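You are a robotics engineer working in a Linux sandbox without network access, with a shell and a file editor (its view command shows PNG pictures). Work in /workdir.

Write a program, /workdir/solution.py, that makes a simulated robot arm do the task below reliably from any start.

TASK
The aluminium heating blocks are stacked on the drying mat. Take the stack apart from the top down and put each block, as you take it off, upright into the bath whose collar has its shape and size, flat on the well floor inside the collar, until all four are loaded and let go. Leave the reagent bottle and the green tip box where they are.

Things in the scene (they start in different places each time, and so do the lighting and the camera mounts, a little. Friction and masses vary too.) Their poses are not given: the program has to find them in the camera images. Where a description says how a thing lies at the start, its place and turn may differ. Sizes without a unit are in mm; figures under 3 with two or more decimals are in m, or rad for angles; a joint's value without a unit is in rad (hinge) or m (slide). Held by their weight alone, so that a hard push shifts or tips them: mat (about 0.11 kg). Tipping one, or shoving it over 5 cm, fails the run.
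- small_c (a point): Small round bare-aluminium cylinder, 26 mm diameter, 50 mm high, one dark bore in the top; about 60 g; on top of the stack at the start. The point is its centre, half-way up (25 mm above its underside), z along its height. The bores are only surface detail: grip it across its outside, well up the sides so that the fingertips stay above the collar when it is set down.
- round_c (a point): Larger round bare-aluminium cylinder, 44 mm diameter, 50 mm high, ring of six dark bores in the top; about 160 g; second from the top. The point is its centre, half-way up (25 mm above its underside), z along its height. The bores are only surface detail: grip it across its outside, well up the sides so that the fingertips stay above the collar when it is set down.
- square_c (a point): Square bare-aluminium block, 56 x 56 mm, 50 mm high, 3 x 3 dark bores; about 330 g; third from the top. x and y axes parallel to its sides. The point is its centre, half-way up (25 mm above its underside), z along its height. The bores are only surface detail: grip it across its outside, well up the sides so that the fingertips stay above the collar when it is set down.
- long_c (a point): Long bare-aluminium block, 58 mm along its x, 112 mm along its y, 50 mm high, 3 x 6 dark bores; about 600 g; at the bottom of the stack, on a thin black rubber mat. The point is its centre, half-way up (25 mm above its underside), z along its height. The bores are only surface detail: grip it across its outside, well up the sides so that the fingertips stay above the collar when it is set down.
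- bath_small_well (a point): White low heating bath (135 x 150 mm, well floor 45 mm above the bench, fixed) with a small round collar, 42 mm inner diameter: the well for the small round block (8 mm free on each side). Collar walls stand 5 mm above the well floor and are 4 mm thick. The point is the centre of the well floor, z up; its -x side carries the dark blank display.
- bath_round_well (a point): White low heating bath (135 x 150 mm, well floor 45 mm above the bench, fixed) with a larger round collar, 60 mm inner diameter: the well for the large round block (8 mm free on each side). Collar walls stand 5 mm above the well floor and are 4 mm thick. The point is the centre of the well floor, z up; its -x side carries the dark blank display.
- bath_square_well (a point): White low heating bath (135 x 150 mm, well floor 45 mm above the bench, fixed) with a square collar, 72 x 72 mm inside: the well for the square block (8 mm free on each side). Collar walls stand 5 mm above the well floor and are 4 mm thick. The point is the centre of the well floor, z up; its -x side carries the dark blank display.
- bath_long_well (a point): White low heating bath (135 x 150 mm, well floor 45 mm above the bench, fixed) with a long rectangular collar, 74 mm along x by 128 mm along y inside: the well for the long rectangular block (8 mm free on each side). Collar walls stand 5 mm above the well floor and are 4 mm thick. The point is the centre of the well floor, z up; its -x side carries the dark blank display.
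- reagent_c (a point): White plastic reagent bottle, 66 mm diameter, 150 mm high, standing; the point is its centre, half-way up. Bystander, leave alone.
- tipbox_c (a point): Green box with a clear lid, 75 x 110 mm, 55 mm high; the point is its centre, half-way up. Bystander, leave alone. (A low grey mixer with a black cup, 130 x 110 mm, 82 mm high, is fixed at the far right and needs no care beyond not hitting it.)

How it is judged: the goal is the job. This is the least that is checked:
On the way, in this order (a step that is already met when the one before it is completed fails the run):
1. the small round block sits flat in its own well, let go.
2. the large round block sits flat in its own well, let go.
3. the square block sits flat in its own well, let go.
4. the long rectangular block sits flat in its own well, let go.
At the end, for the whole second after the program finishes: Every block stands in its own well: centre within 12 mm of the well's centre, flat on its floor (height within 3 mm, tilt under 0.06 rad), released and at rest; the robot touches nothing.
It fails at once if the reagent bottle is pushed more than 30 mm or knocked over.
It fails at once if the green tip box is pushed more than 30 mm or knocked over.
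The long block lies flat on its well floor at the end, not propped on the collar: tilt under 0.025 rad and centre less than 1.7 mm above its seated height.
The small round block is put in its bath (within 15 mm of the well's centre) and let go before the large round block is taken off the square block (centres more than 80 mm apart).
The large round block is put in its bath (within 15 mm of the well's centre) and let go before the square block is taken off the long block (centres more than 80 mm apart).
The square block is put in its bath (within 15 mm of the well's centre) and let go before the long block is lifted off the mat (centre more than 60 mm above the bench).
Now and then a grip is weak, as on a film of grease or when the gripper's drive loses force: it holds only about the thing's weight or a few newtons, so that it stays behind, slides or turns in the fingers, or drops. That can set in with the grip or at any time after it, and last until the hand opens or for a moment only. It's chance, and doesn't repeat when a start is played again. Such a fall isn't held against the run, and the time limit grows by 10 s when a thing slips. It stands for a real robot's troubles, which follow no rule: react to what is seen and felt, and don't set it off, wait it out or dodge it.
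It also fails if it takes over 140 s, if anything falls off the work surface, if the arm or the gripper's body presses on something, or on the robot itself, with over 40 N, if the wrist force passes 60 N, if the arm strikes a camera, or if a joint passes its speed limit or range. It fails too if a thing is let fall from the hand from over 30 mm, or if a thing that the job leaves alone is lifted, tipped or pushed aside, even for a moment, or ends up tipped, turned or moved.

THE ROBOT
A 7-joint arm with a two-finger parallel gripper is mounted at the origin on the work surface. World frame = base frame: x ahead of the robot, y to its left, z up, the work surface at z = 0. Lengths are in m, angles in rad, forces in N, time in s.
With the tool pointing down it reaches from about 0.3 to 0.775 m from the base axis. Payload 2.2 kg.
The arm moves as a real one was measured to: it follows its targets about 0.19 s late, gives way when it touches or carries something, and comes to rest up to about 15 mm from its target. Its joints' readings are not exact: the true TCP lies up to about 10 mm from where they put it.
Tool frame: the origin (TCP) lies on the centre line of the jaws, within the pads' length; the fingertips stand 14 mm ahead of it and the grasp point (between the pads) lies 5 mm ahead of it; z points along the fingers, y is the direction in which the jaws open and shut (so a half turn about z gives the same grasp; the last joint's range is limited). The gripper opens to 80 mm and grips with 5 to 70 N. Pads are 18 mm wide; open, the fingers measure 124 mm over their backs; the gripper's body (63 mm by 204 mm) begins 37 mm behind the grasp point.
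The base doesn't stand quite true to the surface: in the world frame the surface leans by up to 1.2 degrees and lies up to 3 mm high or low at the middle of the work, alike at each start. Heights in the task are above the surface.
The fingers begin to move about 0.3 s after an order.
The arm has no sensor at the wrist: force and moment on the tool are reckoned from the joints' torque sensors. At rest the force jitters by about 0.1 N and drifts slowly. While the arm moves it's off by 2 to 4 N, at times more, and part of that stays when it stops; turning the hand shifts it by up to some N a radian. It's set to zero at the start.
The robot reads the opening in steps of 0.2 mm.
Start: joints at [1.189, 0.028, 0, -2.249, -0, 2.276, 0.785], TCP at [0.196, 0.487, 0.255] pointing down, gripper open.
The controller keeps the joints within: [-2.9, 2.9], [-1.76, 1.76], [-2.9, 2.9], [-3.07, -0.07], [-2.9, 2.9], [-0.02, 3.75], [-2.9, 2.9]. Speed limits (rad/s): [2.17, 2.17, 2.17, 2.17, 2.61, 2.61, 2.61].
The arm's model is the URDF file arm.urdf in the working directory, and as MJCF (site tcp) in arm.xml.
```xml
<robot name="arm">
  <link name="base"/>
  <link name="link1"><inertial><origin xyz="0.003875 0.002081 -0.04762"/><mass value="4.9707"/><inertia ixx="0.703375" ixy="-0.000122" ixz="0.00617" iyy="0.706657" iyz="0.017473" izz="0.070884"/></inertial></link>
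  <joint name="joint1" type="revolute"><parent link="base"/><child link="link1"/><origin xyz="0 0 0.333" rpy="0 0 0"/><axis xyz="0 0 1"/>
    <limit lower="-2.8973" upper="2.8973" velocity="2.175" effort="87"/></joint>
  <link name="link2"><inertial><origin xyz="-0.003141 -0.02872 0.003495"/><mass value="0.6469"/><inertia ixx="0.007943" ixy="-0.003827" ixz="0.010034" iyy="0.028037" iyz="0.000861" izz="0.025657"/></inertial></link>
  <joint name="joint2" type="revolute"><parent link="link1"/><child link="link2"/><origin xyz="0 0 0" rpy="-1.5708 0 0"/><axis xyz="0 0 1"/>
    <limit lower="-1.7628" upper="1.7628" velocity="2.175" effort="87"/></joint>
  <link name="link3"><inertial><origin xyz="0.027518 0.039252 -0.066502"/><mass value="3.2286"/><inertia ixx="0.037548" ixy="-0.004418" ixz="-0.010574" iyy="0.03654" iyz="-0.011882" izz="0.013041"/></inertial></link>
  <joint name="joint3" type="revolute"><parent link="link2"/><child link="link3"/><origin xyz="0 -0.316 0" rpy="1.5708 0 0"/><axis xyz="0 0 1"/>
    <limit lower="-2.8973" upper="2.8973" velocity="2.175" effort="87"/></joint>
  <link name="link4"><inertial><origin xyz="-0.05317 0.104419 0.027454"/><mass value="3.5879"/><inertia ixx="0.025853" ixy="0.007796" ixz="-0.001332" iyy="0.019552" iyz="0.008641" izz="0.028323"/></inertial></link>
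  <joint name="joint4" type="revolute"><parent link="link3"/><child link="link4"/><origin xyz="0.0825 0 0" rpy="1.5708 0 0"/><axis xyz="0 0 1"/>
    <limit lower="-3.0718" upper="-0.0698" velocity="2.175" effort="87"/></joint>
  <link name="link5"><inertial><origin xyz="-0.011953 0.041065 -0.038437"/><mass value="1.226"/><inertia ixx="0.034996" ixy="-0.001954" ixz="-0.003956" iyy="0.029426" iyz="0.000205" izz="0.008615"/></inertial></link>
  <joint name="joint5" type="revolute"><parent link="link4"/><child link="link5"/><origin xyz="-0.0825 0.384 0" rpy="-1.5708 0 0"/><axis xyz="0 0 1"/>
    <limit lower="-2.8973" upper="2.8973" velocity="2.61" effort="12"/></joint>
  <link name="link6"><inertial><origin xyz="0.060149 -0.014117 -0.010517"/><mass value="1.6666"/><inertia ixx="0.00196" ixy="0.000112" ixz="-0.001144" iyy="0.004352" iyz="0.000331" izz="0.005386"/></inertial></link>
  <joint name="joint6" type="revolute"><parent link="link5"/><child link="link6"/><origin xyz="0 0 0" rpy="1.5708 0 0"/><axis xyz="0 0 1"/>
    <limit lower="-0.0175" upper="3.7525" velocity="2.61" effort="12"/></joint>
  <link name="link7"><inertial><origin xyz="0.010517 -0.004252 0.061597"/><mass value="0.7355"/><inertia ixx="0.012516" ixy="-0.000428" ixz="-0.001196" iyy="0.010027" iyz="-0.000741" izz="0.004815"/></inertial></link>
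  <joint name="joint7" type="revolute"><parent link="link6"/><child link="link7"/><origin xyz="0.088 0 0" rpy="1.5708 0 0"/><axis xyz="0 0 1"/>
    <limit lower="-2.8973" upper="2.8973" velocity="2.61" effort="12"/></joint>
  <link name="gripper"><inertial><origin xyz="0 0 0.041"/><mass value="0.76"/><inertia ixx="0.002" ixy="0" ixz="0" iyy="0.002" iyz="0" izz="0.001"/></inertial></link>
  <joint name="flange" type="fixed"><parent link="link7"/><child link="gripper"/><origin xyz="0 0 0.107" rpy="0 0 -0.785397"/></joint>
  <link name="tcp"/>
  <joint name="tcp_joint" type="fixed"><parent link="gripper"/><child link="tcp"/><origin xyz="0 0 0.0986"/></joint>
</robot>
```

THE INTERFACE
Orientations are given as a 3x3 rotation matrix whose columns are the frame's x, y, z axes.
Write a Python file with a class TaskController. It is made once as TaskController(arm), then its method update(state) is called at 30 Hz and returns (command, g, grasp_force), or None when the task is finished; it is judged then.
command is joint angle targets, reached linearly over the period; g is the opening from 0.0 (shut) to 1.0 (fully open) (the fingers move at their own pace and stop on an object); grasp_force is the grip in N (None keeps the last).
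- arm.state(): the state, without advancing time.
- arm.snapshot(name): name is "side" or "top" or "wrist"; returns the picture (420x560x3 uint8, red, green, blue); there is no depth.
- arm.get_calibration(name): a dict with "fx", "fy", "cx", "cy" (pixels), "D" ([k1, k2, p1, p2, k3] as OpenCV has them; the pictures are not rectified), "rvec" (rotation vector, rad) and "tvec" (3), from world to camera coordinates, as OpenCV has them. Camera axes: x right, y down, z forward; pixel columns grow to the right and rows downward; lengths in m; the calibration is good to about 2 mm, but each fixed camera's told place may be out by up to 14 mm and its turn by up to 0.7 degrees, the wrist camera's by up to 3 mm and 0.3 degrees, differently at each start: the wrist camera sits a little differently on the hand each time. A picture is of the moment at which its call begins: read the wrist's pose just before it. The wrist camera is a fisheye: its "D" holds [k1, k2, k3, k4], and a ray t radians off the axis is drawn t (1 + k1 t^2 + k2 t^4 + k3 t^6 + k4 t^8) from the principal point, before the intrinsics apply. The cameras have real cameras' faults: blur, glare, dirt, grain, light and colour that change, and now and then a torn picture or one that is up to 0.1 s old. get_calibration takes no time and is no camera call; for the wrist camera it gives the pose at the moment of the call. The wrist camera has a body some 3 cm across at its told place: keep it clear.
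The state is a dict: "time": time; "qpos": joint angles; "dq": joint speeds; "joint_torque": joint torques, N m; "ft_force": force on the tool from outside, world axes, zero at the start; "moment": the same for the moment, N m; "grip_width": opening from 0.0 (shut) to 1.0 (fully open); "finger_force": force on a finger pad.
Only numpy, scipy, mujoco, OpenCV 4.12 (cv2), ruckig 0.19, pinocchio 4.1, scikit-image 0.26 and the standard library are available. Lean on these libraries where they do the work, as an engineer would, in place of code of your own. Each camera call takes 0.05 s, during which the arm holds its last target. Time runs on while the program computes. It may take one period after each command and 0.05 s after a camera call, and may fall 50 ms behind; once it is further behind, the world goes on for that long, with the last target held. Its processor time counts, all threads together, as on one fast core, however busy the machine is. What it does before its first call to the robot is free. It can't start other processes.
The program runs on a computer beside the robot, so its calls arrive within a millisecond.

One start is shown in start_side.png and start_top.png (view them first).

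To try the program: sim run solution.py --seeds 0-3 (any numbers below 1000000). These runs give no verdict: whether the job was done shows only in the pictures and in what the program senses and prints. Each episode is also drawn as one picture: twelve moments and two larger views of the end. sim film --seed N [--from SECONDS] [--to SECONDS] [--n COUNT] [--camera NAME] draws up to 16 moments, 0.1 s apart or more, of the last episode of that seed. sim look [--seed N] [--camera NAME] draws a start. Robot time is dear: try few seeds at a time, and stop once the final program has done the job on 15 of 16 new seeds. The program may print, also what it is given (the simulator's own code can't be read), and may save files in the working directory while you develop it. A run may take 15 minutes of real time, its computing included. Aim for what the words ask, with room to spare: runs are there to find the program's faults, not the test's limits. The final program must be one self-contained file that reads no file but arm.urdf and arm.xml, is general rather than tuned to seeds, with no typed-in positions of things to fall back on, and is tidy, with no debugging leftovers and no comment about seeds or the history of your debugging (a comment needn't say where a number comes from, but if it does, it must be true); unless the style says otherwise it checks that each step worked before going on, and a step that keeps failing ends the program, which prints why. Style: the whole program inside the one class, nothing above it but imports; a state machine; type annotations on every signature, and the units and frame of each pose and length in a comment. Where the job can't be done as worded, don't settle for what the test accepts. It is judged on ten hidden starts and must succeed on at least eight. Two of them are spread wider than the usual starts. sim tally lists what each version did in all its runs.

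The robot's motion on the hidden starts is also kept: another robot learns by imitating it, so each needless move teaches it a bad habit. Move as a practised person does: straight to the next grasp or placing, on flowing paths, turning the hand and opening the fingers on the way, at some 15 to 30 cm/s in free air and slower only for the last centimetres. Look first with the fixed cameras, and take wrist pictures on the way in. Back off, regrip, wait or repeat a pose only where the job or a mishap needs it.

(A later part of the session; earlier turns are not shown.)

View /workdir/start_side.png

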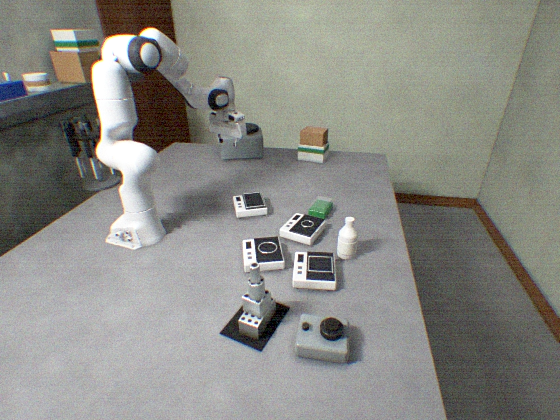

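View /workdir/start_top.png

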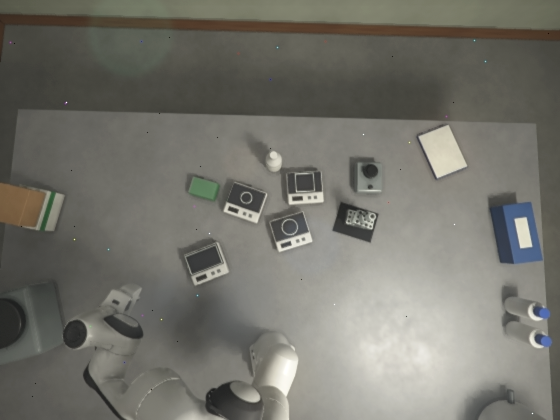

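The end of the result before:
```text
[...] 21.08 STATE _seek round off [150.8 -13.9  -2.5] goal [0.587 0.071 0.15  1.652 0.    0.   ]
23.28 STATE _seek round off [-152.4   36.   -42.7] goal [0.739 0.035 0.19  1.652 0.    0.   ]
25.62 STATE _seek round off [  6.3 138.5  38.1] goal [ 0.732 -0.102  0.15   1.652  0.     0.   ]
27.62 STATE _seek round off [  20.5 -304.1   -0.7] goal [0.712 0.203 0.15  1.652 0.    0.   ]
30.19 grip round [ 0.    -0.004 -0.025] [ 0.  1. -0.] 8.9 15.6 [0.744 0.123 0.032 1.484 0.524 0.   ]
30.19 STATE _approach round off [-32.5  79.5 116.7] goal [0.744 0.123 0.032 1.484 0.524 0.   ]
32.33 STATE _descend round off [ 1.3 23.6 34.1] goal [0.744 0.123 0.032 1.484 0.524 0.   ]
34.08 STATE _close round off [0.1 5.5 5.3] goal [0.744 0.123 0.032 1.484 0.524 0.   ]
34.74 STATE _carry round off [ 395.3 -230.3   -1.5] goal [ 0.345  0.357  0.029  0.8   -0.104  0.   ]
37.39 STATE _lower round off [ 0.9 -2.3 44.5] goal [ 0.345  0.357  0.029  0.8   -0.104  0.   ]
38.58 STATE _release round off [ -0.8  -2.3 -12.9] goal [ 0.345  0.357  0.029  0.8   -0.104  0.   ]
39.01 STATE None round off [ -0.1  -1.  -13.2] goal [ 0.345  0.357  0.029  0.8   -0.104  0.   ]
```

```bash
cd /workdir && cat dev/t_replay.py; cat dev/wrap.py; sed -n 700,900p solution.py
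```

```bash
cd /workdir && sed -n 900,1370p solution.py
```

```text
from off import *
from collections import defaultdict
R=defaultdict(list)
for n in sys.argv[1:]:
    d=load('r'+n);c=C(A(d['log'][0]['st']));c.layout=d['layout'];c._fuse=c._update_poses=lambda *a:0;N=[];c.note=lambda *a,draw=0:N.append(a);ref={};rows=[]
    for i in d['ims']:
        if i['cam']!='wrist':continue
        c._sense(i['st']);c.held=i['held'];b=c.block=i['block'];c.poses=i['poses'];v=c._view(i['im'],i['cal'],i['hand']);c.sightings={};N.clear()
        name=b if c.held is None else 'bath_'+b
        if c.held is not None:ref.setdefault(b,c.poses[b]);ref[name]=c.poses[name]
        c._sight(v,name)
        if N:rows.append((name,c.sightings[name][0].pose if c.sightings else None,i['st']['time']))
        if c.held is not None:
            p=c._sight_close(v,b,v.hand@c.held,.7);R['held_'+b].append(np.nan if p is None else np.linalg.norm((p-v.hand@c.held)[:3,3]))
    for name,p,t in rows:
        R[name].append(np.nan if p is None else np.linalg.norm((p-ref[name])[:3,3]))
        if R[name][-1]>.014:print(n,name,'%.2f'%t,(p-ref[name])[:3,3])
for k in sorted(R):x=np.array(R[k])*1e3;print(k,len(x),'ok %.2f'%np.isfinite(x).mean(),np.nanpercentile(x,[50,90,100]).round(1))

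import pickle as _pk, time as _tm, traceback as _tb
_Base=TaskController
class _Arm:
    def __init__(s,a,o): s.a=a;s.o=o;s.state=a.state;s.get_calibration=a.get_calibration
    def snapshot(s,c):
        cal=s.a.get_calibration(c);im=s.a.snapshot(c);o=s.o
        o.ims.append(dict(cam=c,cal=cal,im=cv2.imencode('.jpg',im,[1,93])[1],st=o.now,hand=o.hand,held=o.held,block=o.block,state=o.state.__name__,draw=[],poses={k:v.copy() for k,v in o.poses.items()}));return im
class TaskController(_Base):
    def __init__(s,arm):
        s.ims=[];s.log=[];s.notes=[];s.err=np.zeros(6);np.set_printoptions(precision=3,suppress=True,linewidth=200);super().__init__(_Arm(arm,s))
    def note(s,*a,draw=None):
        s.notes.append((s.now['time'],a))
        if draw: s.ims[-1]['draw'].append((draw[0],draw[1].copy()))
    def _enter(s,st):
        s.note('STATE',st and st.__name__,s.block,'off',(s.hand[:3,3]-s.goal[:3])*1e3,'goal',s.goal.copy());super()._enter(st)
    def inject(s,r): return r
    def update(s,st):
        t=_tm.process_time()
        try: r=super().update(st)
        except Exception: print(_tb.format_exc());r=None
        if r is not None:
            r=s.inject(r);s.log.append(dict(st=st,cmd=r,hand=s.hand,err=s.err,cpu=_tm.process_time()-t,state=s.state.__name__,goal=s.goal))
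        if r is None or st['time']>135:
            f='data/g_%d.pkl'%_tm.time_ns();_pk.dump(dict(log=s.log,ims=s.ims,notes=s.notes,layout=s.layout,poses=s.poses),open(f,'wb'));print('FILE',f)
            for t,a in s.notes:
                if a[0] in('seated','found','INJECT'):print('%.1f'%t,*[np.round(x,3) if isinstance(x,(float,np.ndarray)) else x for x in a])
            return None
        return r
        site = self.data.site("tcp")
        pose, jacobian = np.eye(4), np.zeros((6, 7))
        pose[:3, :3] = site.xmat.reshape(3, 3)
        pose[:3, 3] = site.xpos + self.GRASP_POINT * pose[:3, 2]
        mujoco.mj_jac(self.model, self.data, jacobian[:3], jacobian[3:], pose[:3, 3].copy(),
                      self.model.site_bodyid[site.id])
        return pose, jacobian

    def _solve(self, goal: np.ndarray, joints: np.ndarray) -> np.ndarray:
        """Joint angles (rad) near the given ones for a world pose of the hand, elbow and forearm kept unrolled."""
        posture = 0.01 * np.eye(7)[[2, 4]]
        for _ in range(3):
            pose, jacobian = self._kinematics(joints)
            turn = Rotation.from_matrix(goal[:3, :3] @ pose[:3, :3].T).as_rotvec()
            rows = np.vstack([jacobian, posture])
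            miss = np.r_[goal[:3, 3] - pose[:3, 3], turn, -0.05 * posture @ joints]
            joints = joints + np.linalg.solve(rows.T @ rows + 1e-4 * np.eye(7), rows.T @ miss)
        return np.clip(joints, self.model.jnt_range[:, 0] + 0.08, self.model.jnt_range[:, 1] - 0.08)

    @staticmethod
    def _blend(history: deque, times: np.ndarray, weights: np.ndarray) -> np.ndarray:
        """Weighted mean over times (s) of a history whose rows are a time followed by values."""
        table = np.array(history)
        return np.array([np.interp(times, table[:, 0], column) for column in table.T[1:]]) @ weights / weights.sum()

    def _halt(self, station: np.ndarray) -> None:
        """Drop the route and stay at a station."""
        self.route = []
        self.lead = self.aim = station.copy()
        self.leads = deque([np.r_[self.now["time"], station]], maxlen=24)

    def _advance(self, elapsed: float) -> np.ndarray:
        """Run the lead along the route for a time (s); return the smoothed station that trails it."""
        while self.route and elapsed > 0:
            station, speed = self.route[0]
            span = station - self.lead
            needed = max(np.linalg.norm(span[:3]) / speed, np.abs(span[3:] / self.TURN_SPEED).max(), 1e-9)
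            self.lead = self.lead + span * min(1.0, elapsed / needed)
            if needed <= elapsed:
                self.route.pop(0)
            elapsed -= needed
            self.moved_at = self.now["time"]
        self.leads.append(np.r_[self.now["time"], self.lead])
        return self._blend(self.leads, self.now["time"] - np.linspace(0, self.SMOOTHING, 21), np.hanning(21))

    def _servo(self) -> np.ndarray:
        """Joint targets (rad) that make the compliant arm follow the route despite inertia, friction and load."""
        time, jacobian = self.now["time"], self.jacobian
        elapsed = float(np.clip(time + self.PERIOD - self.wanted[-1][0], self.PERIOD, 0.1))
        mass = np.zeros((7, 7))
        mujoco.mj_forward(self.model, self.data)
        for unit, row in zip(np.eye(7), mass):
            mujoco.mj_mulM(self.model, self.data, row, unit)
        before = self.wanted[-1][1:]
        self.aim = self._advance(elapsed)
        speed = (self._solve(self._hand_pose(self.aim), before) - before) / (elapsed + 0.04)
        speed /= max(1.0, np.abs(speed).max() / self.JOINT_SPEED)
        acceleration = (speed - self.speed) / (elapsed + 0.03)
        self.speed += acceleration * elapsed
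        self.wanted.extend([np.r_[time, before], np.r_[time + self.PERIOD, before + speed * elapsed]])

        error = self._blend(self.wanted, time - np.linspace(0, 0.17, 9), np.ones(9)) - self.now["qpos"]
        if self.yielding:
            error -= np.linalg.pinv(jacobian)[:, 2] * (jacobian[2] @ error)
        calm = np.exp(-speed @ speed / 0.15 ** 2)  # the error is summed up only while the arm is slow
        self.trim = np.clip(self.trim + elapsed * (1.5 * calm * error - (1 - calm) * self.trim), -0.04, 0.04)
        self.drive += (np.tanh(speed / 0.025 + error / 0.005) - self.drive) * min(1.0, elapsed / 0.07)
        self.lift += float(np.clip(self.load - self.lift, -25 * elapsed, 25 * elapsed))
        stiffness = np.diag(self.JOINT_STIFFNESS) + jacobian.T * self.HAND_STIFFNESS @ jacobian
        damping = np.diag(self.JOINT_DAMPING) + jacobian.T * self.HAND_DAMPING @ jacobian
        torque = 0.7 * mass @ acceleration + damping @ speed + self.FRICTION * self.drive + jacobian[2] * self.lift
        targets = self.wanted[-1][1:] + self.trim + 0.3 * error + np.linalg.solve(stiffness, torque)
        return np.clip(targets, self.model.jnt_range[:, 0] + 0.04, self.model.jnt_range[:, 1] - 0.04)

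    # ------------------------------------------------------------------ tracking with the wrist camera

    def _glance(self) -> SimpleNamespace | None:
        """A wrist picture if one is due; they come more often near the goal."""
        if self.now["time"] - self.pictured_at < (0.17 if self.unchecked or self._off_goal() < 0.14 else 0.36):
            return None
        self.pictured_at = self.now["time"]
        calibration = self.arm.get_calibration("wrist")
        return self._view(self.arm.snapshot("wrist"), calibration, self.hand)

    def _in_range(self, view: SimpleNamespace, name: str) -> bool:
        """Whether the thing is near enough, and seen squarely and fully enough, to be measured."""
        pose, is_block = self.poses[name], name in self.BLOCKS
        ray = view.eye - pose[:3, 3]
        distance = np.linalg.norm(ray)
        if distance > (0.3 if is_block else 0.48) or ray @ pose[:3, 2] < (0.45 if is_block else 0.55) * distance:
            return False
        in_sight = self._visible(view, self._apply(pose, self.models[name][:, :3]), name).mean()
        return in_sight > (0.85 if is_block else 0.18)

    def _turns(self, block: str) -> np.ndarray:
        """All turns (rad) of the block about its own z that look different."""
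        period = self.SYMMETRY.get(block, 0.0)
        return np.linspace(0, period, max(1, round(period / 0.13)), endpoint=False)

    def _sight(self, view: SimpleNamespace, name: str) -> None:
        """Measure a resting thing's pose, if the wrist picture shows it well."""
        if not self._in_range(view, name):
            return
        is_block, known = name in self.BLOCKS, name in self.doubt
        velocity = self.jacobian[:3] @ self.now["dq"]  # m/s, world
        reach = (0.011 if known else 0.035) + 0.05 * np.linalg.norm(velocity)
        turns = self._turns(name) if is_block and not known else [0.0]
        (_, pose), = self._search(view, name, self.poses[name], reach, turns, 0.001 if name == "small" else 0.0015)
        tilt = 0.08 if self.failures.get(name) and name != "small" else 0.012  # rad; after a mishap it may lean
        fit = self._fit(view, name, pose, (0.01, 0.01, 0.006, tilt, tilt, 0.1))
        share, in_sight = (0.85, 0.85) if is_block else (0.62, 0.18)
        if fit and fit.share > share and fit.in_sight > in_sight:
            fit.covariance += np.outer(velocity, velocity) * 0.025 ** 2  # the picture may be a little old
            fit.distance = np.linalg.norm((fit.pose - view.hand)[:3, 3])  # m
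            if fit.pose[2, 2] < 0.7:
                fit.pose = self._settled(fit.pose, view.eye)
            self.sightings.setdefault(name, []).append(fit)
            self._fuse(name)
            self._update_poses()

    def _sight_baths(self, view: SimpleNamespace) -> None:
        """Measure, in passing, the least well known of the empty baths in range."""
        baths = [name for name in ("bath_" + block for block in self.todo) if self._in_range(view, name)]
        if baths:
            self._sight(view, max((self.doubt.get(name, 1), name) for name in baths)[1])

    def _fuse(self, name: str) -> None:
        """Merge a thing's sightings, trusting the close ones most and leaving out those that disagree."""
        seen = sorted(self.sightings[name], key=attrgetter("distance"), reverse=True)[-8:]
        points = np.array([fit.pose[:3, 3] for fit in seen])
        drift = 0.0005 + 0.015 * np.array([fit.distance for fit in seen])  # m, of the arm's readings on the way there
        covariances = np.array([fit.covariance for fit in seen]) + drift[:, None, None] ** 2 * np.eye(3)
        gaps = points[:, None] - points
        agree = np.einsum("ija,ijab,ijb->ij", gaps, np.linalg.inv(covariances[:, None] + covariances), gaps) < 6
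        chosen = agree[(agree @ (1 / drift)).argmax()]
        weights = np.linalg.inv(covariances[chosen])
        covariance = np.linalg.inv(weights.sum(0))
        yaws = np.array([self._yaw(fit.pose) for fit in seen])[chosen]
        period = self.SYMMETRY.get(name, 2 * np.pi)
        yaw = yaws[-1] + np.median(self._wrap(yaws[-3:] - yaws[-1], period))
        self.poses[name] = self._pose(covariance @ np.einsum("iab,ib->a", weights, points[chosen]), yaw)
        latest = seen[np.flatnonzero(chosen)[-1]].pose
        if self.failures.get(name) and latest[2, 2] < np.cos(0.06):
            self.poses[name][:3, :3] = latest[:3, :3]
        if chosen.sum() > 1:
            self.doubt[name] = max(np.sqrt(np.trace(covariance[:2, :2])), 0.7 * drift[chosen].min())
        else:
            self.doubt.pop(name, None)

    def _forget(self, name: str) -> None:
        """Drop the sightings of a thing that has moved."""
        self.sightings[name] = []
        self.doubt.pop(name, None)

    def _update_poses(self) -> None:
        """Place what the wrist camera has not measured yet in line with what it has."""
        anchors = [name for name in self.layout if name in self.doubt]
        for name, pose in self.layout.items():
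            if name not in self.doubt:
                self.poses[name] = pose.copy()
                if anchors:
                    offsets = [(self.poses[anchor] - self.layout[anchor])[:3, 3] for anchor in anchors]
                    errors = [self.doubt[anchor] + 0.03 * np.linalg.norm((pose - self.layout[anchor])[:2, 3])
                              for anchor in anchors]
                    self.poses[name][:3, 3] += np.average(offsets, axis=0, weights=np.power(errors, -3))
        for level, block in enumerate(reversed(self.BLOCKS), 1):
            if block not in self.sightings:
                self.poses[block] = self.poses["mat"] @ self._pose((0, 0, level * self.HEIGHT))

    def _sight_close(self, view: SimpleNamespace, block: str, guess: np.ndarray, share: float) -> np.ndarray | None:
        """World pose of a block at the fingers, if that share of its edges in sight is found near the guess."""
        (_, pose), = self._search(view, block, guess, 0.005, [0.0], 0.001)
        tilt = 0.003 if block == "small" else 0.04  # rad; a single bore says little about it
        fit = self._fit(view, block, pose, (0.004, 0.004, 0.003, tilt, tilt, 0.03))
        return fit.pose if fit and fit.share > share else None

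    def _sight_load(self, view: SimpleNamespace) -> None:
        """Measure how the block sits in the hand, even if it has slid or swung between the pads."""
        pose = self._sight_close(view, self.block, view.hand @ self.held, 0.7)
        if pose is None:
            slides = self._grid((0, 0.008, 0), (4, 8), 0.002).reshape(-1, 3) @ view.hand[:3, [0, 2, 1]].T  # m, world
            options = []
            for swing in [0.0] if self.block == "small" else np.linspace(-0.6, 0.6, 13):
                turn = np.eye(4)
                turn[:3, :3] = Rotation.from_euler("y", swing).as_matrix()
                guess = view.hand @ turn @ self.held
                scores = self._match(view, self.models[self.block][::3], guess, slides)
                guess[:3, 3] += slides[scores.argmax()]
                options.append((scores.max(), guess))
            pose = self._sight_close(view, self.block, max(options, key=itemgetter(0))[1], 0.85)
        if pose is not None:
            self.held = np.linalg.inv(view.hand) @ pose

    def _discover(self, view: SimpleNamespace, guesses: list[np.ndarray], reach: float) -> np.ndarray | None:
        """World pose of the lost block if its bores show within reach (m) of one of the guessed world poses."""
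        cell = 0.0015 if self.block in self.CYLINDERS else 0.002  # m
        matches = []
        for guess in guesses:
            ray = view.eye - guess[:3, 3]
            if ray @ guess[:3, 2] > 0.4 * np.linalg.norm(ray):
                turns = self._turns(self.block)
```

```text
                turns = self._turns(self.block)
                if guess[2, 2] < 0.8 and self.block not in self.CYLINDERS:  # it rests on an edge or a side
                    turns = turns[np.abs(self._wrap(turns, np.pi / 2)) < 0.15]
                matches += self._search(view, self.block, guess, reach, turns, cell, 4 if self.block == "small" else 1)
        if self.block == "small" and len(guesses) > 1:
            matches = self._true_bores(view, matches)
        best = (0.7, None)
        for _, pose in sorted(matches, key=itemgetter(0), reverse=True)[:10]:
            fit = self._fit(view, self.block, pose, (0.01, 0.01, 0.01, 0.2, 0.2, 0.15))
            for spread in (0.02, 0.02, 0.005):  # m; searching again undoes a match that is out by a row of bores
                if fit:
                    (_, pose), = self._search(view, self.block, self._settled(fit.pose, view.eye),
                                              self.HALF[self.block][0] - 0.006, [0.0], 0.001)
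                    fit = self._fit(view, self.block, pose, np.repeat([spread, 20 * spread], 3))
            if fit and fit.share > 0.87 and fit.in_sight > 0.7:
                pose = self._settled(fit.pose, view.eye)
                score = self._match(view, self.models[self.block], pose)[0] - 0.2 * fit.miss
                best = max(best, (score, pose), key=itemgetter(0))
        return best[1]

    def _true_bores(self, view: SimpleNamespace,
                    matches: list[tuple[float, np.ndarray]]) -> list[tuple[float, np.ndarray]]:
        """Those matches for the small block's one bore that are neither a shadow nor a button, collar or knob."""
        known = KDTree(np.vstack([self._project(view, self._apply(pose, self.models[name][:, :3]))
                                  for name, pose in self.poses.items() if name in self.models.keys() & self.layout]))
        dark = 0.6 * np.median(view.grey)
        kept = []
        for score, pose in matches:
            rim = self._project(view, self._apply(pose, self.models["small"][:, :3]))
            inside = self._sample(view.grey, (0.4 * rim + 0.6 * rim.mean(0))[None])
            if inside.mean() < dark and np.percentile(known.query(rim)[0], 70) > 5:
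                kept.append((score, pose))
        return kept

    def _lying_pose(self, view: SimpleNamespace, spot: np.ndarray) -> np.ndarray:
        """World pose of the block if it lies on its side near a world point (m), judged by its outline alone.

        Which end is the bored one remains a guess.
        """
        half = self.HALF[self.block][0]
        if self.block in self.CYLINDERS:  # the metal's highlights run along the axis
            model = np.vstack([self._rectangle((0, 0, 0), (self.HEIGHT / 2, half), 0, 0.003),
                               *(self._line((-0.02, y, 0), (0.02, y, 0), 0, 0.008) for y in (-half / 2, 0, half / 2))])
        else:
            model = self._rectangle((0, 0, half), (self.HEIGHT / 2, half), 0, 0.004)
        shifts = self._grid((0, 0, 0), (10, 10), 0.002).reshape(-1, 3)
        bearings = np.linspace(0, np.pi, 36, endpoint=False)
        scores = np.array([self._match(view, model, self._pose(spot, bearing), shifts) for bearing in bearings])
        bearing, shift = np.unravel_index(scores.argmax(), scores.shape)
        return self._on_its_side(spot + shifts[shift], bearings[bearing])

    def _on_its_side(self, centre: ArrayLike, bearing: float) -> np.ndarray:
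        """World pose of a block lying with its centre at a world point (m), its bores facing a bearing (rad)."""
        pose = self._pose(centre)
        pose[:3, :3] = Rotation.from_euler("zyz", (np.pi / 2, np.pi / 2, bearing)).as_matrix()
        return pose @ self._pose((0, 0, self.HEIGHT / 2))

    def _settled(self, pose: np.ndarray, eye: np.ndarray) -> np.ndarray:
        """A world pose of the block seen from a world point (m); the small block's is put down on what is under it.

        One bore says little about distance and lean, but that block can hardly do other than stand or lie.
        """
        if self.block != "small":
            return pose
        if pose[2, 2] > 0.7:
            on_stack = pose[2, 3] > self.WELL_FLOOR + 1.6 * self.HEIGHT
            return self._pose(pose[:3, 3] if on_stack else self._on_support(eye, pose[:3, 3], self.HEIGHT, self.poses))
        bearing = np.arctan2(pose[1, 2], pose[0, 2])
        inwards = -self.HEIGHT / 2 * np.array([np.cos(bearing), np.sin(bearing), 0])  # m, world
        centre = self._on_support(eye + inwards, pose[:3, 3] + inwards, self.HALF["small"][0], self.poses)
        return self._on_its_side(centre, bearing)

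    def _on_support(self, eye: np.ndarray, point: np.ndarray, height: float,
                    poses: dict[str, np.ndarray]) -> np.ndarray:
        """Where the line through two world points (m) passes at a height (m) over a bath, or else over the bench."""
        bench = self._bench_height(point[:2], poses)
        on_bench, on_bath = (eye + (point - eye) * (bench + level + height - eye[2]) / (point - eye)[2]
                             for level in (0.0, self.WELL_FLOOR))
        inside = [self._apply(np.linalg.inv(poses["bath_" + block]), on_bath) for block in self.BLOCKS]
        return on_bath if any(-0.082 < x < 0.047 and abs(y) < 0.072 for x, y, _ in inside) else on_bench

    def _bench_height(self, place: np.ndarray, poses: dict[str, np.ndarray]) -> float:
        """World z (m) of the bench at a world x and y (m), from a plane through the mat and the baths."""
        heights = {"mat": self.MAT_TOP, **{"bath_" + block: self.WELL_FLOOR for block in self.BLOCKS}}
        feet = np.array([poses[name][:3, 3] - (*place, height) for name, height in heights.items()])
        rows = np.c_[feet[:, :2], np.ones(len(feet))]
        return float(np.linalg.solve(rows.T @ rows + np.diag([0.01, 0.01, 0]), rows.T @ feet[:, 2])[2])

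    # ------------------------------------------------------------------ the bench from above

    def _top_view(self) -> SimpleNamespace:
        """The median of three pictures from above, which is rid of grain and tears, and where the arm is in it."""
        pictures = [self.arm.snapshot("top") for _ in range(3)]
        view = self._view(np.sort(pictures, axis=0)[1], self.arm.get_calibration("top"), None)
        self._sense(self.arm.state())
        joints = np.vstack([self.data.xpos, self.hand[:3, 3]]) - view.eye
        view.arm = np.linspace(joints[:-1], joints[1:], 5).reshape(-1, 3)  # m from the camera, world axes
        return view

    def _search_bench(self, view: SimpleNamespace, name: str, z: float, yaws: ArrayLike, count: int,
                      gap: float) -> list[tuple[float, np.ndarray]]:
        """Matches at height z (m) anywhere ahead of the robot, off the arm and a gap (m) from known things."""
        found = self._search(view, name, self._pose((*self.BENCH_CENTRE, z)), self.BENCH_HALF, yaws, 0.005, count)
        points = np.array([pose[:3, 3] for _, pose in found])
        free = self._off_arm(view, points)
        for other in self.layout.values():
            free &= np.linalg.norm(points[:, :2] - other[:2, 3], axis=1) > gap
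        return [match for match, is_free in zip(found, free) if is_free and match[0] > 0.4]

    @staticmethod
    def _off_arm(view: SimpleNamespace, points: np.ndarray) -> np.ndarray:
        """Which world points (m) the top camera sees well clear of the arm."""
        rays = (points - view.eye) / np.linalg.norm(points - view.eye, axis=-1, keepdims=True)
        return ((view.arm ** 2).sum(1) - (rays @ view.arm.T) ** 2).min(-1) > 0.11 ** 2

    def _bath_picture(self, block: str, grid: np.ndarray) -> np.ndarray:
        """How the block's bath looks from afar, on a grid of points (m) in the bath's frame."""
        x, y = grid[..., 0], grid[..., 1]
        half = np.add(self.HALF[block], self.WELL_PLAY + 0.002)
        off_collar = np.hypot(x, y) - half[0] if block in self.CYLINDERS else (np.abs(grid[..., :2]) - half).max(-1)
        picture = np.select(
            [np.abs(off_collar) < 0.0025, np.abs(x) < 0.0445,
             (np.abs(x + 0.065) < 0.010) & (np.abs(y - 0.035) < 0.022),
             (np.abs(x + 0.065) < 0.007) & (np.abs(np.abs(y + 0.0275) - 0.0125) < 0.007)], [1, 0.2, 0.2, 0.5], 1)
        return cv2.GaussianBlur(picture.astype(np.float32), (0, 0), 1.3)

    def _find_baths(self, view: SimpleNamespace) -> None:
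        """Enter the four baths in the layout, each under the block that its collar takes."""
        def detail(image: np.ndarray) -> np.ndarray:
            return image - 0.8 * cv2.blur(image, (17, 17))

        found = self._search_bench(view, "bath", self.WELL_FLOOR, np.radians(np.arange(0, 360, 9)), 22, 0.0)
        cell, slack = 0.002, 6  # m, and cells by which a match may be out
        grid = self._grid((-0.019, 0, 0.002), (30 + slack, 34 + slack), cell)
        pictures = [detail(self._bath_picture(block, grid))[slack:-slack, slack:-slack] for block in self.BLOCKS]
        likeness, poses = np.zeros((len(pictures), len(found))), {}
        for (column, (_, pose)), turn in product(enumerate(found), (-0.06, 0.0, 0.06)):
            pose = pose @ self._pose((0, 0, 0), turn)
            patch = detail(self._sample(view.grey, self._project(view, self._apply(pose, grid))))
            for row, picture in enumerate(pictures):
                _, score, _, at = cv2.minMaxLoc(cv2.matchTemplate(patch, picture, cv2.TM_CCOEFF_NORMED))
                if score > likeness[row, column]:
                    likeness[row, column] = score
                    poses[row, column] = pose @ self._pose((*(np.subtract(at, slack) * cell), 0))
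        for row, column in zip(*linear_sum_assignment(likeness, maximize=True)):
            name = "bath_" + self.BLOCKS[row]
            fit = self._fit(view, name, poses[row, column], self.LEVEL) if likeness[row, column] > 0.55 else None
            if fit:
                self.layout[name] = fit.pose

    def _find_mat(self, view: SimpleNamespace) -> None:
        """Enter the mat in the layout: the rectangle of its size that is darkest against its surroundings."""
        def brightness(pose: np.ndarray, scale: float) -> float:
            rim = self._apply(pose, scale * self.models["mat"][None, :, :3])
            return float(np.median(self._sample(view.grey, self._project(view, rim)))) + 1

        found = self._search_bench(view, "mat", self.MAT_TOP, np.radians(np.arange(-90, 90, 9)), 25, 0.11)
        if found:
            merits = [score - brightness(pose, 0.8) / brightness(pose, 1.2) for score, pose in found]
            _, pose = found[np.argmax(merits)]
            fit = self._fit(view, "mat", pose, self.LEVEL)
            self.layout["mat"] = fit.pose if fit else pose

    def _bottle_model(self, view: SimpleNamespace, cap: np.ndarray) -> np.ndarray:
        """The bottle's cap and outline as seen from above, with the top of its cap at a world point (m)."""
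        away = np.r_[cap[:2] - view.eye[:2], 0]
        foot = self._circle((0, 0, -0.145), 0.033, 0, 24)
        shoulder = self._circle((0, 0, -0.055), 0.033, 0, 24)
        facing = foot[:, :3] @ away / (0.033 * np.linalg.norm(away) + 1e-9)
        return np.vstack([self.models["cap"], foot[facing < 0], shoulder[(facing > 0) & (facing < 0.85)]])

    def _find_bystanders(self, view: SimpleNamespace) -> None:
        """Enter the mixer, the tip box and the bottle in the layout."""
        mixers = self._search_bench(view, "mixer", 0.082, np.radians(np.arange(0, 360, 30)), 15, 0.1)
        if mixers:
            self.layout["mixer"] = mixers[0][1]
        grid = self._grid((*self.BENCH_CENTRE, 0.055), np.ceil(np.divide(self.BENCH_HALF, 0.005)), 0.005)
        colour = cv2.blur(self._sample(view.colour, self._project(view, grid)), (3, 3)) + 5.0
        red, green, blue = cv2.split(colour / np.median(colour, axis=(0, 1)))
        count, labels, stats, _ = cv2.connectedComponentsWithStats(np.uint8(green > 1.15 * np.maximum(red, blue)))
        if count > 1:
            patch = grid[labels == 1 + stats[1:, cv2.CC_STAT_AREA].argmax()]
            centre, sides, degrees = cv2.minAreaRect(patch[:, :2].astype(np.float32))
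            self.layout["tipbox"] = self._pose((*centre, 0.055), np.radians(degrees + 90 * (sides[0] > sides[1])))
        taken = KDTree(np.vstack([np.zeros((1, 2)), *(self._apply(pose, self.shapes[name])[:, :2]
                                                      for name, pose in self.layout.items())]))
        caps = [pose for _, pose in self._search_bench(view, "cap", 0.150, [0.0], 120, 0.0)
                if taken.query(pose[:2, 3])[0] > 0.028][:20]
        if caps:
            shifts = self._grid((0, 0, 0), (3, 3), 0.0015).reshape(-1, 3)
            scores = np.array([self._match(view, self._bottle_model(view, cap[:3, 3]), cap, shifts) for cap in caps])
            cap, shift = np.unravel_index(scores.argmax(), scores.shape)
            self.layout["bottle"] = self._pose(caps[cap][:3, 3] + shifts[shift])

    def _find_change(self, view: SimpleNamespace) -> np.ndarray:
        """World centre (m) of whatever of the block's size has turned up on the bench or a bath since the start."""
        cell = 0.005  # m
        grid = self._grid((*self.BENCH_CENTRE, self.WELL_FLOOR), np.ceil(np.divide(self.BENCH_HALF, cell)), cell)
        pixels = self._project(view, grid)
        ratio = np.log((self._sample(view.grey, pixels) + 20) / (self._sample(self.first_view.grey, pixels) + 20))
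        ratio = np.uint8(np.clip(128 + 150 * (ratio - np.median(ratio)), 0, 255))
        change = np.float32(cv2.absdiff(ratio, cv2.medianBlur(ratio, 31))).clip(4, 50) - 4  # shadows are broader
        moved = np.zeros(view.grey.shape, np.uint8)
        for level, block in enumerate(reversed(self.BLOCKS), 1):
            places = [] if block in self.todo[1:] else [self.layout["mat"] @ self._pose((0, 0, level * self.HEIGHT))]
            if block not in self.todo:
                places.append(self.layout["bath_" + block] @ self._pose((0, 0, self.HEIGHT)))
            outline = np.vstack([self._outline(block, 0.012, z, 0)[:, :3] for z in (0, -self.HEIGHT)])
            for place in places:
                cv2.fillConvexPoly(moved, cv2.convexHull(np.int32(self._project(view, self._apply(place, outline)))), 1)
        change *= (self._sample(moved, pixels) == 0) & self._off_arm(view, grid) & self._off_arm(self.first_view, grid)
        distance = np.linalg.norm(grid[..., :2] - self.lost_at[:2], axis=-1)
        likely = cv2.GaussianBlur(change, (0, 0), np.mean(self.HALF[self.block]) / cell) / (1 + (distance / 0.2) ** 2)
        spot = self._on_support(view.eye, grid.reshape(-1, 3)[likely.argmax()], self.HALF[self.block][0], self.layout)
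        nearest = min(self.layout, key=lambda name: np.linalg.norm(self.layout[name][:3, 3] - spot))
        return spot + (self.poses[nearest] - self.layout[nearest])[:3, 3]

    # ------------------------------------------------------------------ geometry
< truncated lines 219-236 >
...(np.arctan2(pose[1, 0], pose[0, 0]))

    @staticmethod
    def _wrap(angle: ArrayLike, period: float) -> np.ndarray:
        """The angle (rad) reduced to within half a period of zero."""
        return (np.asarray(angle) + period / 2) % period - period / 2

    # ------------------------------------------------------------------ edge models
    # An edge model has one row per edge point: position (m, the thing's frame), unit tangent, and
    # 1 if, seen from outside, the brighter side is on the tangent's right, or 0 if it may be either.

    @staticmethod
    def _circle(centre: ArrayLike, radius: float, inside: int, count: int) -> np.ndarray:
        """Level circle (m) whose inside is darker (-1), brighter (1) or either (0)."""
        angle = np.arange(count) * 2 * np.pi / count
        out = np.c_[np.cos(angle), np.sin(angle), np.zeros(count)]
        tangent = np.cross([0, 0, -1 if inside > 0 else 1], out)
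        return np.c_[centre + radius * out, tangent, np.full(count, abs(inside))]

    @staticmethod
    def _line(start: ArrayLike, end: ArrayLike, signed: int, spacing: float) -> np.ndarray:
        """Straight edge (m) with points the given spacing (m) apart."""
        span = np.subtract(end, start)
        length = np.linalg.norm(span)
        count = max(2, round(length / spacing))
        along = (np.arange(count)[:, None] + 0.8) / (count + 0.6)
        return np.c_[start + along * span, np.tile(np.r_[span / length, signed], (count, 1))]

    def _rectangle(self, centre: ArrayLike, half: ArrayLike, inside: int, spacing: float) -> np.ndarray:
        """Level rectangle with half sides in m, whose inside is as for _circle."""
        corners = centre + np.array([[1, 1, 0], [-1, 1, 0], [-1, -1, 0], [1, -1, 0]]) * np.r_[half, 0]
        corners = corners[::-1] if inside > 0 else corners
        return np.vstack([self._line(corners[i - 1], corners[i], abs(inside), spacing) for i in range(4)])

    def _outline(self, block: str, grow: float, z: float, inside: int) -> np.ndarray:
        """The block's cross-section, grown (m) on every side, at height z (m)."""
        half = np.add(self.HALF[block], grow)
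        if block in self.CYLINDERS:
            return self._circle((0, 0, z), half[0], inside, round(half[0] / 0.001))
        return self._rectangle((0, 0, z), half, inside, 0.008)

    def _collar(self, block: str) -> np.ndarray:
        """Both top edges of the collar that takes the block, in its bath's frame."""
        return np.vstack([self._outline(block, self.WELL_PLAY, 0.005, -1),
                          self._outline(block, self.WELL_PLAY + 0.004, 0.005, 1)])

    def _edge_models(self) -> dict[str, np.ndarray]:
        """Edge models of everything that is looked for; all sizes in m."""
        deck = np.vstack([
            self._rectangle((-0.065, 0.035, -0.002), (0.010, 0.022), -1, 0.005),  # display
            self._rectangle((-0.065, -0.015, -0.002), (0.007, 0.007), -1, 0.007),  # buttons
            self._rectangle((-0.065, -0.040, -0.002), (0.007, 0.007), -1, 0.007),
            self._line((-0.0445, 0.071, 0), (-0.0445, -0.071, 0), 1, 0.006)])  # edge of the dark plate
        models = {
            "bath": np.vstack([deck, self._line((-0.082, -0.072, -0.003), (-0.082, 0.072, -0.003), 1, 0.01),
                               self._line((0.044, -0.071, 0), (0.044, 0.071, 0), 1, 0.015)]),
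            "mat": self._rectangle((0, 0, 0), (0.065, 0.085), -1, 0.007),
            "cap": self._circle((0, 0, 0), 0.015, 1, 20),
            "mixer": np.vstack([self._circle((0, 0, 0), 0.029, -1, 30),
                                self._circle((-0.060, 0, -0.015), 0.010, -1, 16)])}
        bores = {
            "small": (0.008, 44, [(0.0, 0.0)]),
            "round": (0.0047, 12, self._circle((0, 0, 0), 0.015, 0, 6)[:, :2]),
            "square": (0.00625, 12, [(0.0193 * i, 0.0193 * j) for i in (-1, 0, 1) for j in (-1, 0, 1)]),
            "long": (0.005, 8, [(0.0195 * i, 0.019 * (j - 2.5)) for i in (-1, 0, 1) for j in range(6)])}
        for block, (radius, count, centres) in bores.items():
            models[block] = np.vstack([self._circle((x, y, 0), radius, -1, count) for x, y in centres])
            models["bath_" + block] = np.vstack([deck, self._collar(block)])
        return models

    # ------------------------------------------------------------------ vision

    def _view(self, picture: np.ndarray, calibration: dict, hand: np.ndarray | None) -> SimpleNamespace:
        """A picture with its camera model; hand is the hand's world pose for the wrist camera, else None."""
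        to_camera = np.eye(4)
        to_camera[:3, :3] = Rotation.from_rotvec(np.ravel(calibration["rvec"])).as_matrix()
        to_camera[:3, 3] = np.ravel(calibration["tvec"])
        grey = cv2.cvtColor(picture.astype(np.float32), cv2.COLOR_RGB2GRAY)
        return SimpleNamespace(
            colour=picture, grey=cv2.GaussianBlur(grey, (0, 0), 0.5 if hand is None else 0.8), hand=hand,
            to_camera=to_camera, eye=np.linalg.inv(to_camera)[:3, 3], distortion=np.ravel(calibration["D"]),
            matrix=np.array([[calibration["fx"], 0, calibration["cx"]],
                             [0, calibration["fy"], calibration["cy"]], [0, 0, 1.0]]))

    def _project(self, view: SimpleNamespace, points: np.ndarray) -> np.ndarray:
        """Pixels of world points (m). OpenCV's projectPoints also works out Jacobians, too slow for whole grids."""
        x, y, z = np.moveaxis(self._apply(view.to_camera, points), -1, 0)
        k = view.distortion
        if view.hand is None:
            x, y = x / z, y / z
            r2 = x * x + y * y
            gain = 1 + r2 * (k[0] + r2 * (k[1] + r2 * k[4])) + 2 * (k[2] * y + k[3] * x)
            x, y = x * gain + k[3] * r2, y * gain + k[2] * r2
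        else:
            radius = np.sqrt(x * x + y * y) + 1e-12
            angle = np.arctan2(radius, z)
            gain = angle * np.polyval([*k[3::-1], 1], angle * angle) / radius
            x, y = x * gain, y * gain
        return np.stack([x, y], -1) * view.matrix.diagonal()[:2] + view.matrix[:2, 2]

    @staticmethod
    def _sample(image: np.ndarray, pixels: np.ndarray) -> np.ndarray:
        """The image's values at a two-dimensional array of pixels."""
        return cv2.remap(image, pixels.astype(np.float32), None, cv2.INTER_LINEAR, borderMode=cv2.BORDER_REPLICATE)

    def _visible(self, view: SimpleNamespace, points: np.ndarray, name: str) -> np.ndarray:
        """Which world points (m) on a thing are in the picture and, from the wrist, not behind hand or blocks."""
        pixels = self._project(view, points)
        seen = np.all((pixels > 5) & (pixels < np.array(view.grey.shape[::-1]) - 6), axis=-1)
        if view.hand is None:
            return seen
        seen &= np.linalg.norm(pixels - view.matrix[:2, 2], axis=-1) < self.FISHEYE_RADIUS
        finger = self.opening / 2 + 0.012
        boxes = [(view.hand, (0, 0, -0.075), (0.022, 0.105, 0.032)),  # world pose, centre and half sizes (m) in it
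                 (view.hand, (0, finger, -0.02), (0.010, 0.013, 0.030)),
                 (view.hand, (0, -finger, -0.02), (0.010, 0.013, 0.030))]
        for block in set(self.BLOCKS) & set(self.poses) - {name}:
            pose = view.hand @ self.held if block == self.block and self.held is not None else self.poses[block]
            boxes.append((pose, (0, 0, -self.HEIGHT / 2), np.r_[self.HALF[block], self.HEIGHT / 2] + 0.002))
        for frame, centre, half in boxes:
            eye = self._apply(np.linalg.inv(frame), view.eye) - centre
            rays = (points - view.eye) @ frame[:3, :3] + 1e-12
            middle, reach = np.moveaxis(-eye / rays, -1, 0), np.moveaxis(np.abs(half / rays), -1, 0)
            seen &= reduce(np.maximum, middle - reach) > reduce(np.minimum, middle + reach, 1.0)
        return seen

    @staticmethod
    def _grid(centre: ArrayLike, half: ArrayLike, cell: float) -> np.ndarray:
        """Level grid of world points (m) reaching half (cells in x and y) to either side of the centre."""
        x, y = np.meshgrid(np.arange(-half[0], half[0] + 1), np.arange(-half[1], half[1] + 1))
        return centre + cell * np.dstack([x, y, np.zeros_like(x)])

    @staticmethod
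    def _directions(image: np.ndarray) -> np.ndarray:
        """Brightness gradient, scaled to unit length wherever it stands out of the grain."""
        gradient = np.dstack([cv2.Sobel(image, cv2.CV_32F, 1, 0), cv2.Sobel(image, cv2.CV_32F, 0, 1)])
        power = gradient[..., :1] ** 2 + gradient[..., 1:] ** 2
        grain = 9 * np.percentile(power[::3, ::3], 30) + (0.1 * image.mean()) ** 2 + 1e-6
        return gradient / np.sqrt(power + np.float32(grain))

    def _search(self, view: SimpleNamespace, name: str, guess: np.ndarray, reach: ArrayLike, turns: ArrayLike,
                cell: float, count: int = 1) -> list[tuple[float, np.ndarray]]:
        """Best (score, world pose) matches of a thing, slid up to reach (m) and turned (rad) in the guess's xy plane.

        The picture is rectified onto that plane with cells of the given size (m).
        """
        model = self.models[name]
        size = int(np.linalg.norm(model[:, :2], axis=1).max() / cell) + 4
        plane = self._grid((0, 0, 0), np.ceil(np.broadcast_to(reach, 2) / cell) + size, cell)
        grid = self._apply(guess, plane)
        seen = cv2.resize(self._visible(view, grid[::3, ::3], name).astype(np.float32), grid.shape[1::-1])
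        field = self._directions(self._sample(view.grey, self._project(view, grid))) * seen[..., None]
        eye = self._apply(np.linalg.inv(guess), view.eye)
        scores = []
        for turn in turns:
            turned = self._pose((0, 0, 0), turn)
            points, tangents = self._apply(turned, model[:, :3]), self._apply(turned, model[:, 3:6])
            rays = points - eye
            cells = np.rint((points - rays * points[:, 2:] / rays[:, 2:]) / cell).astype(int).clip(-size, size) + size
            template = np.zeros((2 * size + 1, 2 * size + 1, 2), np.float32)
            np.add.at(template, (cells[:, 1], cells[:, 0]), tangents[:, 1::-1] * (1, -1) / len(model))
            scores.append(cv2.matchTemplate(field, template, cv2.TM_CCORR))
            if view.hand is not None and seen.min() < 1:  # a hidden edge counts for half, a missing one for nothing
                scores[-1] += 0.5 * cv2.matchTemplate(1 - seen, np.linalg.norm(template, axis=-1), cv2.TM_CCORR)
        scores = np.array(scores)
        best = scores.max(0)
        found = []
        for _ in range(count):
            _, score, _, (column, row) = cv2.minMaxLoc(best)
            turn = turns[scores[:, row, column].argmax()]
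            found.append((score, guess @ self._pose(plane[row + size, column + size], turn)))
            cv2.circle(best, (column, row), min(size - 4, 7), -1.0, -1)
        return found

    def _edge_pixels(self, view: SimpleNamespace, points: np.ndarray,
                     tangents: np.ndarray) -> tuple[np.ndarray, np.ndarray]:
        """Pixels of world edge points (m) and the unit normals in the picture, towards the brighter side."""
        pixels, ahead = self._project(view, np.stack([points, points + 1e-4 * tangents]))
        normals = (ahead - pixels)[..., ::-1] * (-1, 1)
        return pixels, normals / (np.linalg.norm(normals, axis=-1, keepdims=True) + 1e-12)

    def _match(self, view: SimpleNamespace, model: np.ndarray, pose: np.ndarray,
               shifts: ArrayLike = ((0, 0, 0),)) -> np.ndarray:
        """How well (up to 1) the picture shows the model at a world pose moved by each of the shifts (m)."""
        if not hasattr(view, "field"):
            view.field = self._directions(view.grey)
        points = self._apply(pose, model[:, :3]) + np.reshape(shifts, (-1, 1, 3))
        pixels, normals = self._edge_pixels(view, points, model[:, 3:6] @ pose[:3, :3].T)
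        agreement = (self._sample(view.field, pixels) * normals).sum(-1)
        return np.where(model[:, 6] > 0, agreement, np.abs(agreement)).mean(1)

    def _fit(self, view: SimpleNamespace, name: str, guess: np.ndarray, spread: ArrayLike) -> SimpleNamespace | None:
        """Refine a thing's world pose on the picture's edges; None if too little of it is in sight.

        spread is how far the guess may be out: x, y, z (m) and turns about them (rad), in the thing's frame.
        The result has the pose, its position's covariance (m^2, world), the part of the model that is in sight,
        the share of that part whose edges were found, and by how much (pixels) they are missed on average.
        """
        model = self.models[name]
        model = model[self._visible(view, self._apply(guess, model[:, :3]), name)]
        if len(model) < 24:
            return None
        stiffness = np.diag(1 / np.r_[spread, 0.25, 0.8] ** 2)
        change = np.zeros(8)  # the six of spread, then by how many pixels bright and burnt-out areas swell
        pose = guess.copy()
        rows = np.arange(len(model))
        for reach, tolerance in ((4, 2.0), (3, 1.0), (2, 0.6), (2, 0.5)):  # pixels
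            points = self._apply(pose, model[:, :3])
            pixels, normals = self._edge_pixels(view, points, model[:, 3:6] @ pose[:3, :3].T)
            steps = np.arange(-reach - 2, reach + 3)
            profile = self._sample(view.grey, pixels[:, None] + steps[:, None] * normals[:, None])
            slope = profile[:, 2:] - profile[:, :-2]
            slope = np.where(model[:, 6:] > 0, slope, np.abs(slope))
            peak = slope[:, 1:-1].argmax(1) + 1
            before, top, after = (slope[rows, peak + i] for i in (-1, 0, 1))
            swell = np.c_[np.ones(len(model)), np.clip((profile[:, -1] - 225) / 20, 0, 1)]
            miss = peak - reach - 1 + (after - before) / np.maximum(4 * top - 2 * before - 2 * after, 1e-3)
            miss += swell @ change[6:]
            clear = (top >= np.maximum(before, after)) & (top > 1 + 0.06 * np.percentile(top, 75))
            weight = clear / (1 + (miss / tolerance) ** 2) ** 2 / 0.7 ** 2
            moved = self._project(view, points + 1e-4 * pose[:3, :3].T[:, None])
            shift = ((moved - pixels) * normals).sum(-1).T / 1e-4
            jacobian = np.c_[shift, np.cross(model[:, :3], shift), -swell]
            covariance = np.linalg.inv(jacobian.T * weight @ jacobian + stiffness)
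            step = covariance @ (jacobian.T @ (weight * miss) - stiffness @ change)
            change += step
            pose[:3, 3] += pose[:3, :3] @ step[:3]
            pose[:3, :3] = pose[:3, :3] @ cv2.Rodrigues(step[3:6])[0]
        found = clear & (miss < 1) & (miss > (-1.8 if name in self.BLOCKS else -1))  # glare narrows the bores
        return SimpleNamespace(pose=pose, covariance=pose[:3, :3] @ covariance[:3, :3] @ pose[:3, :3].T,
                               in_sight=len(model) / len(self.models[name]), share=found.mean(),
                               miss=np.abs(miss).clip(max=1).mean())
```

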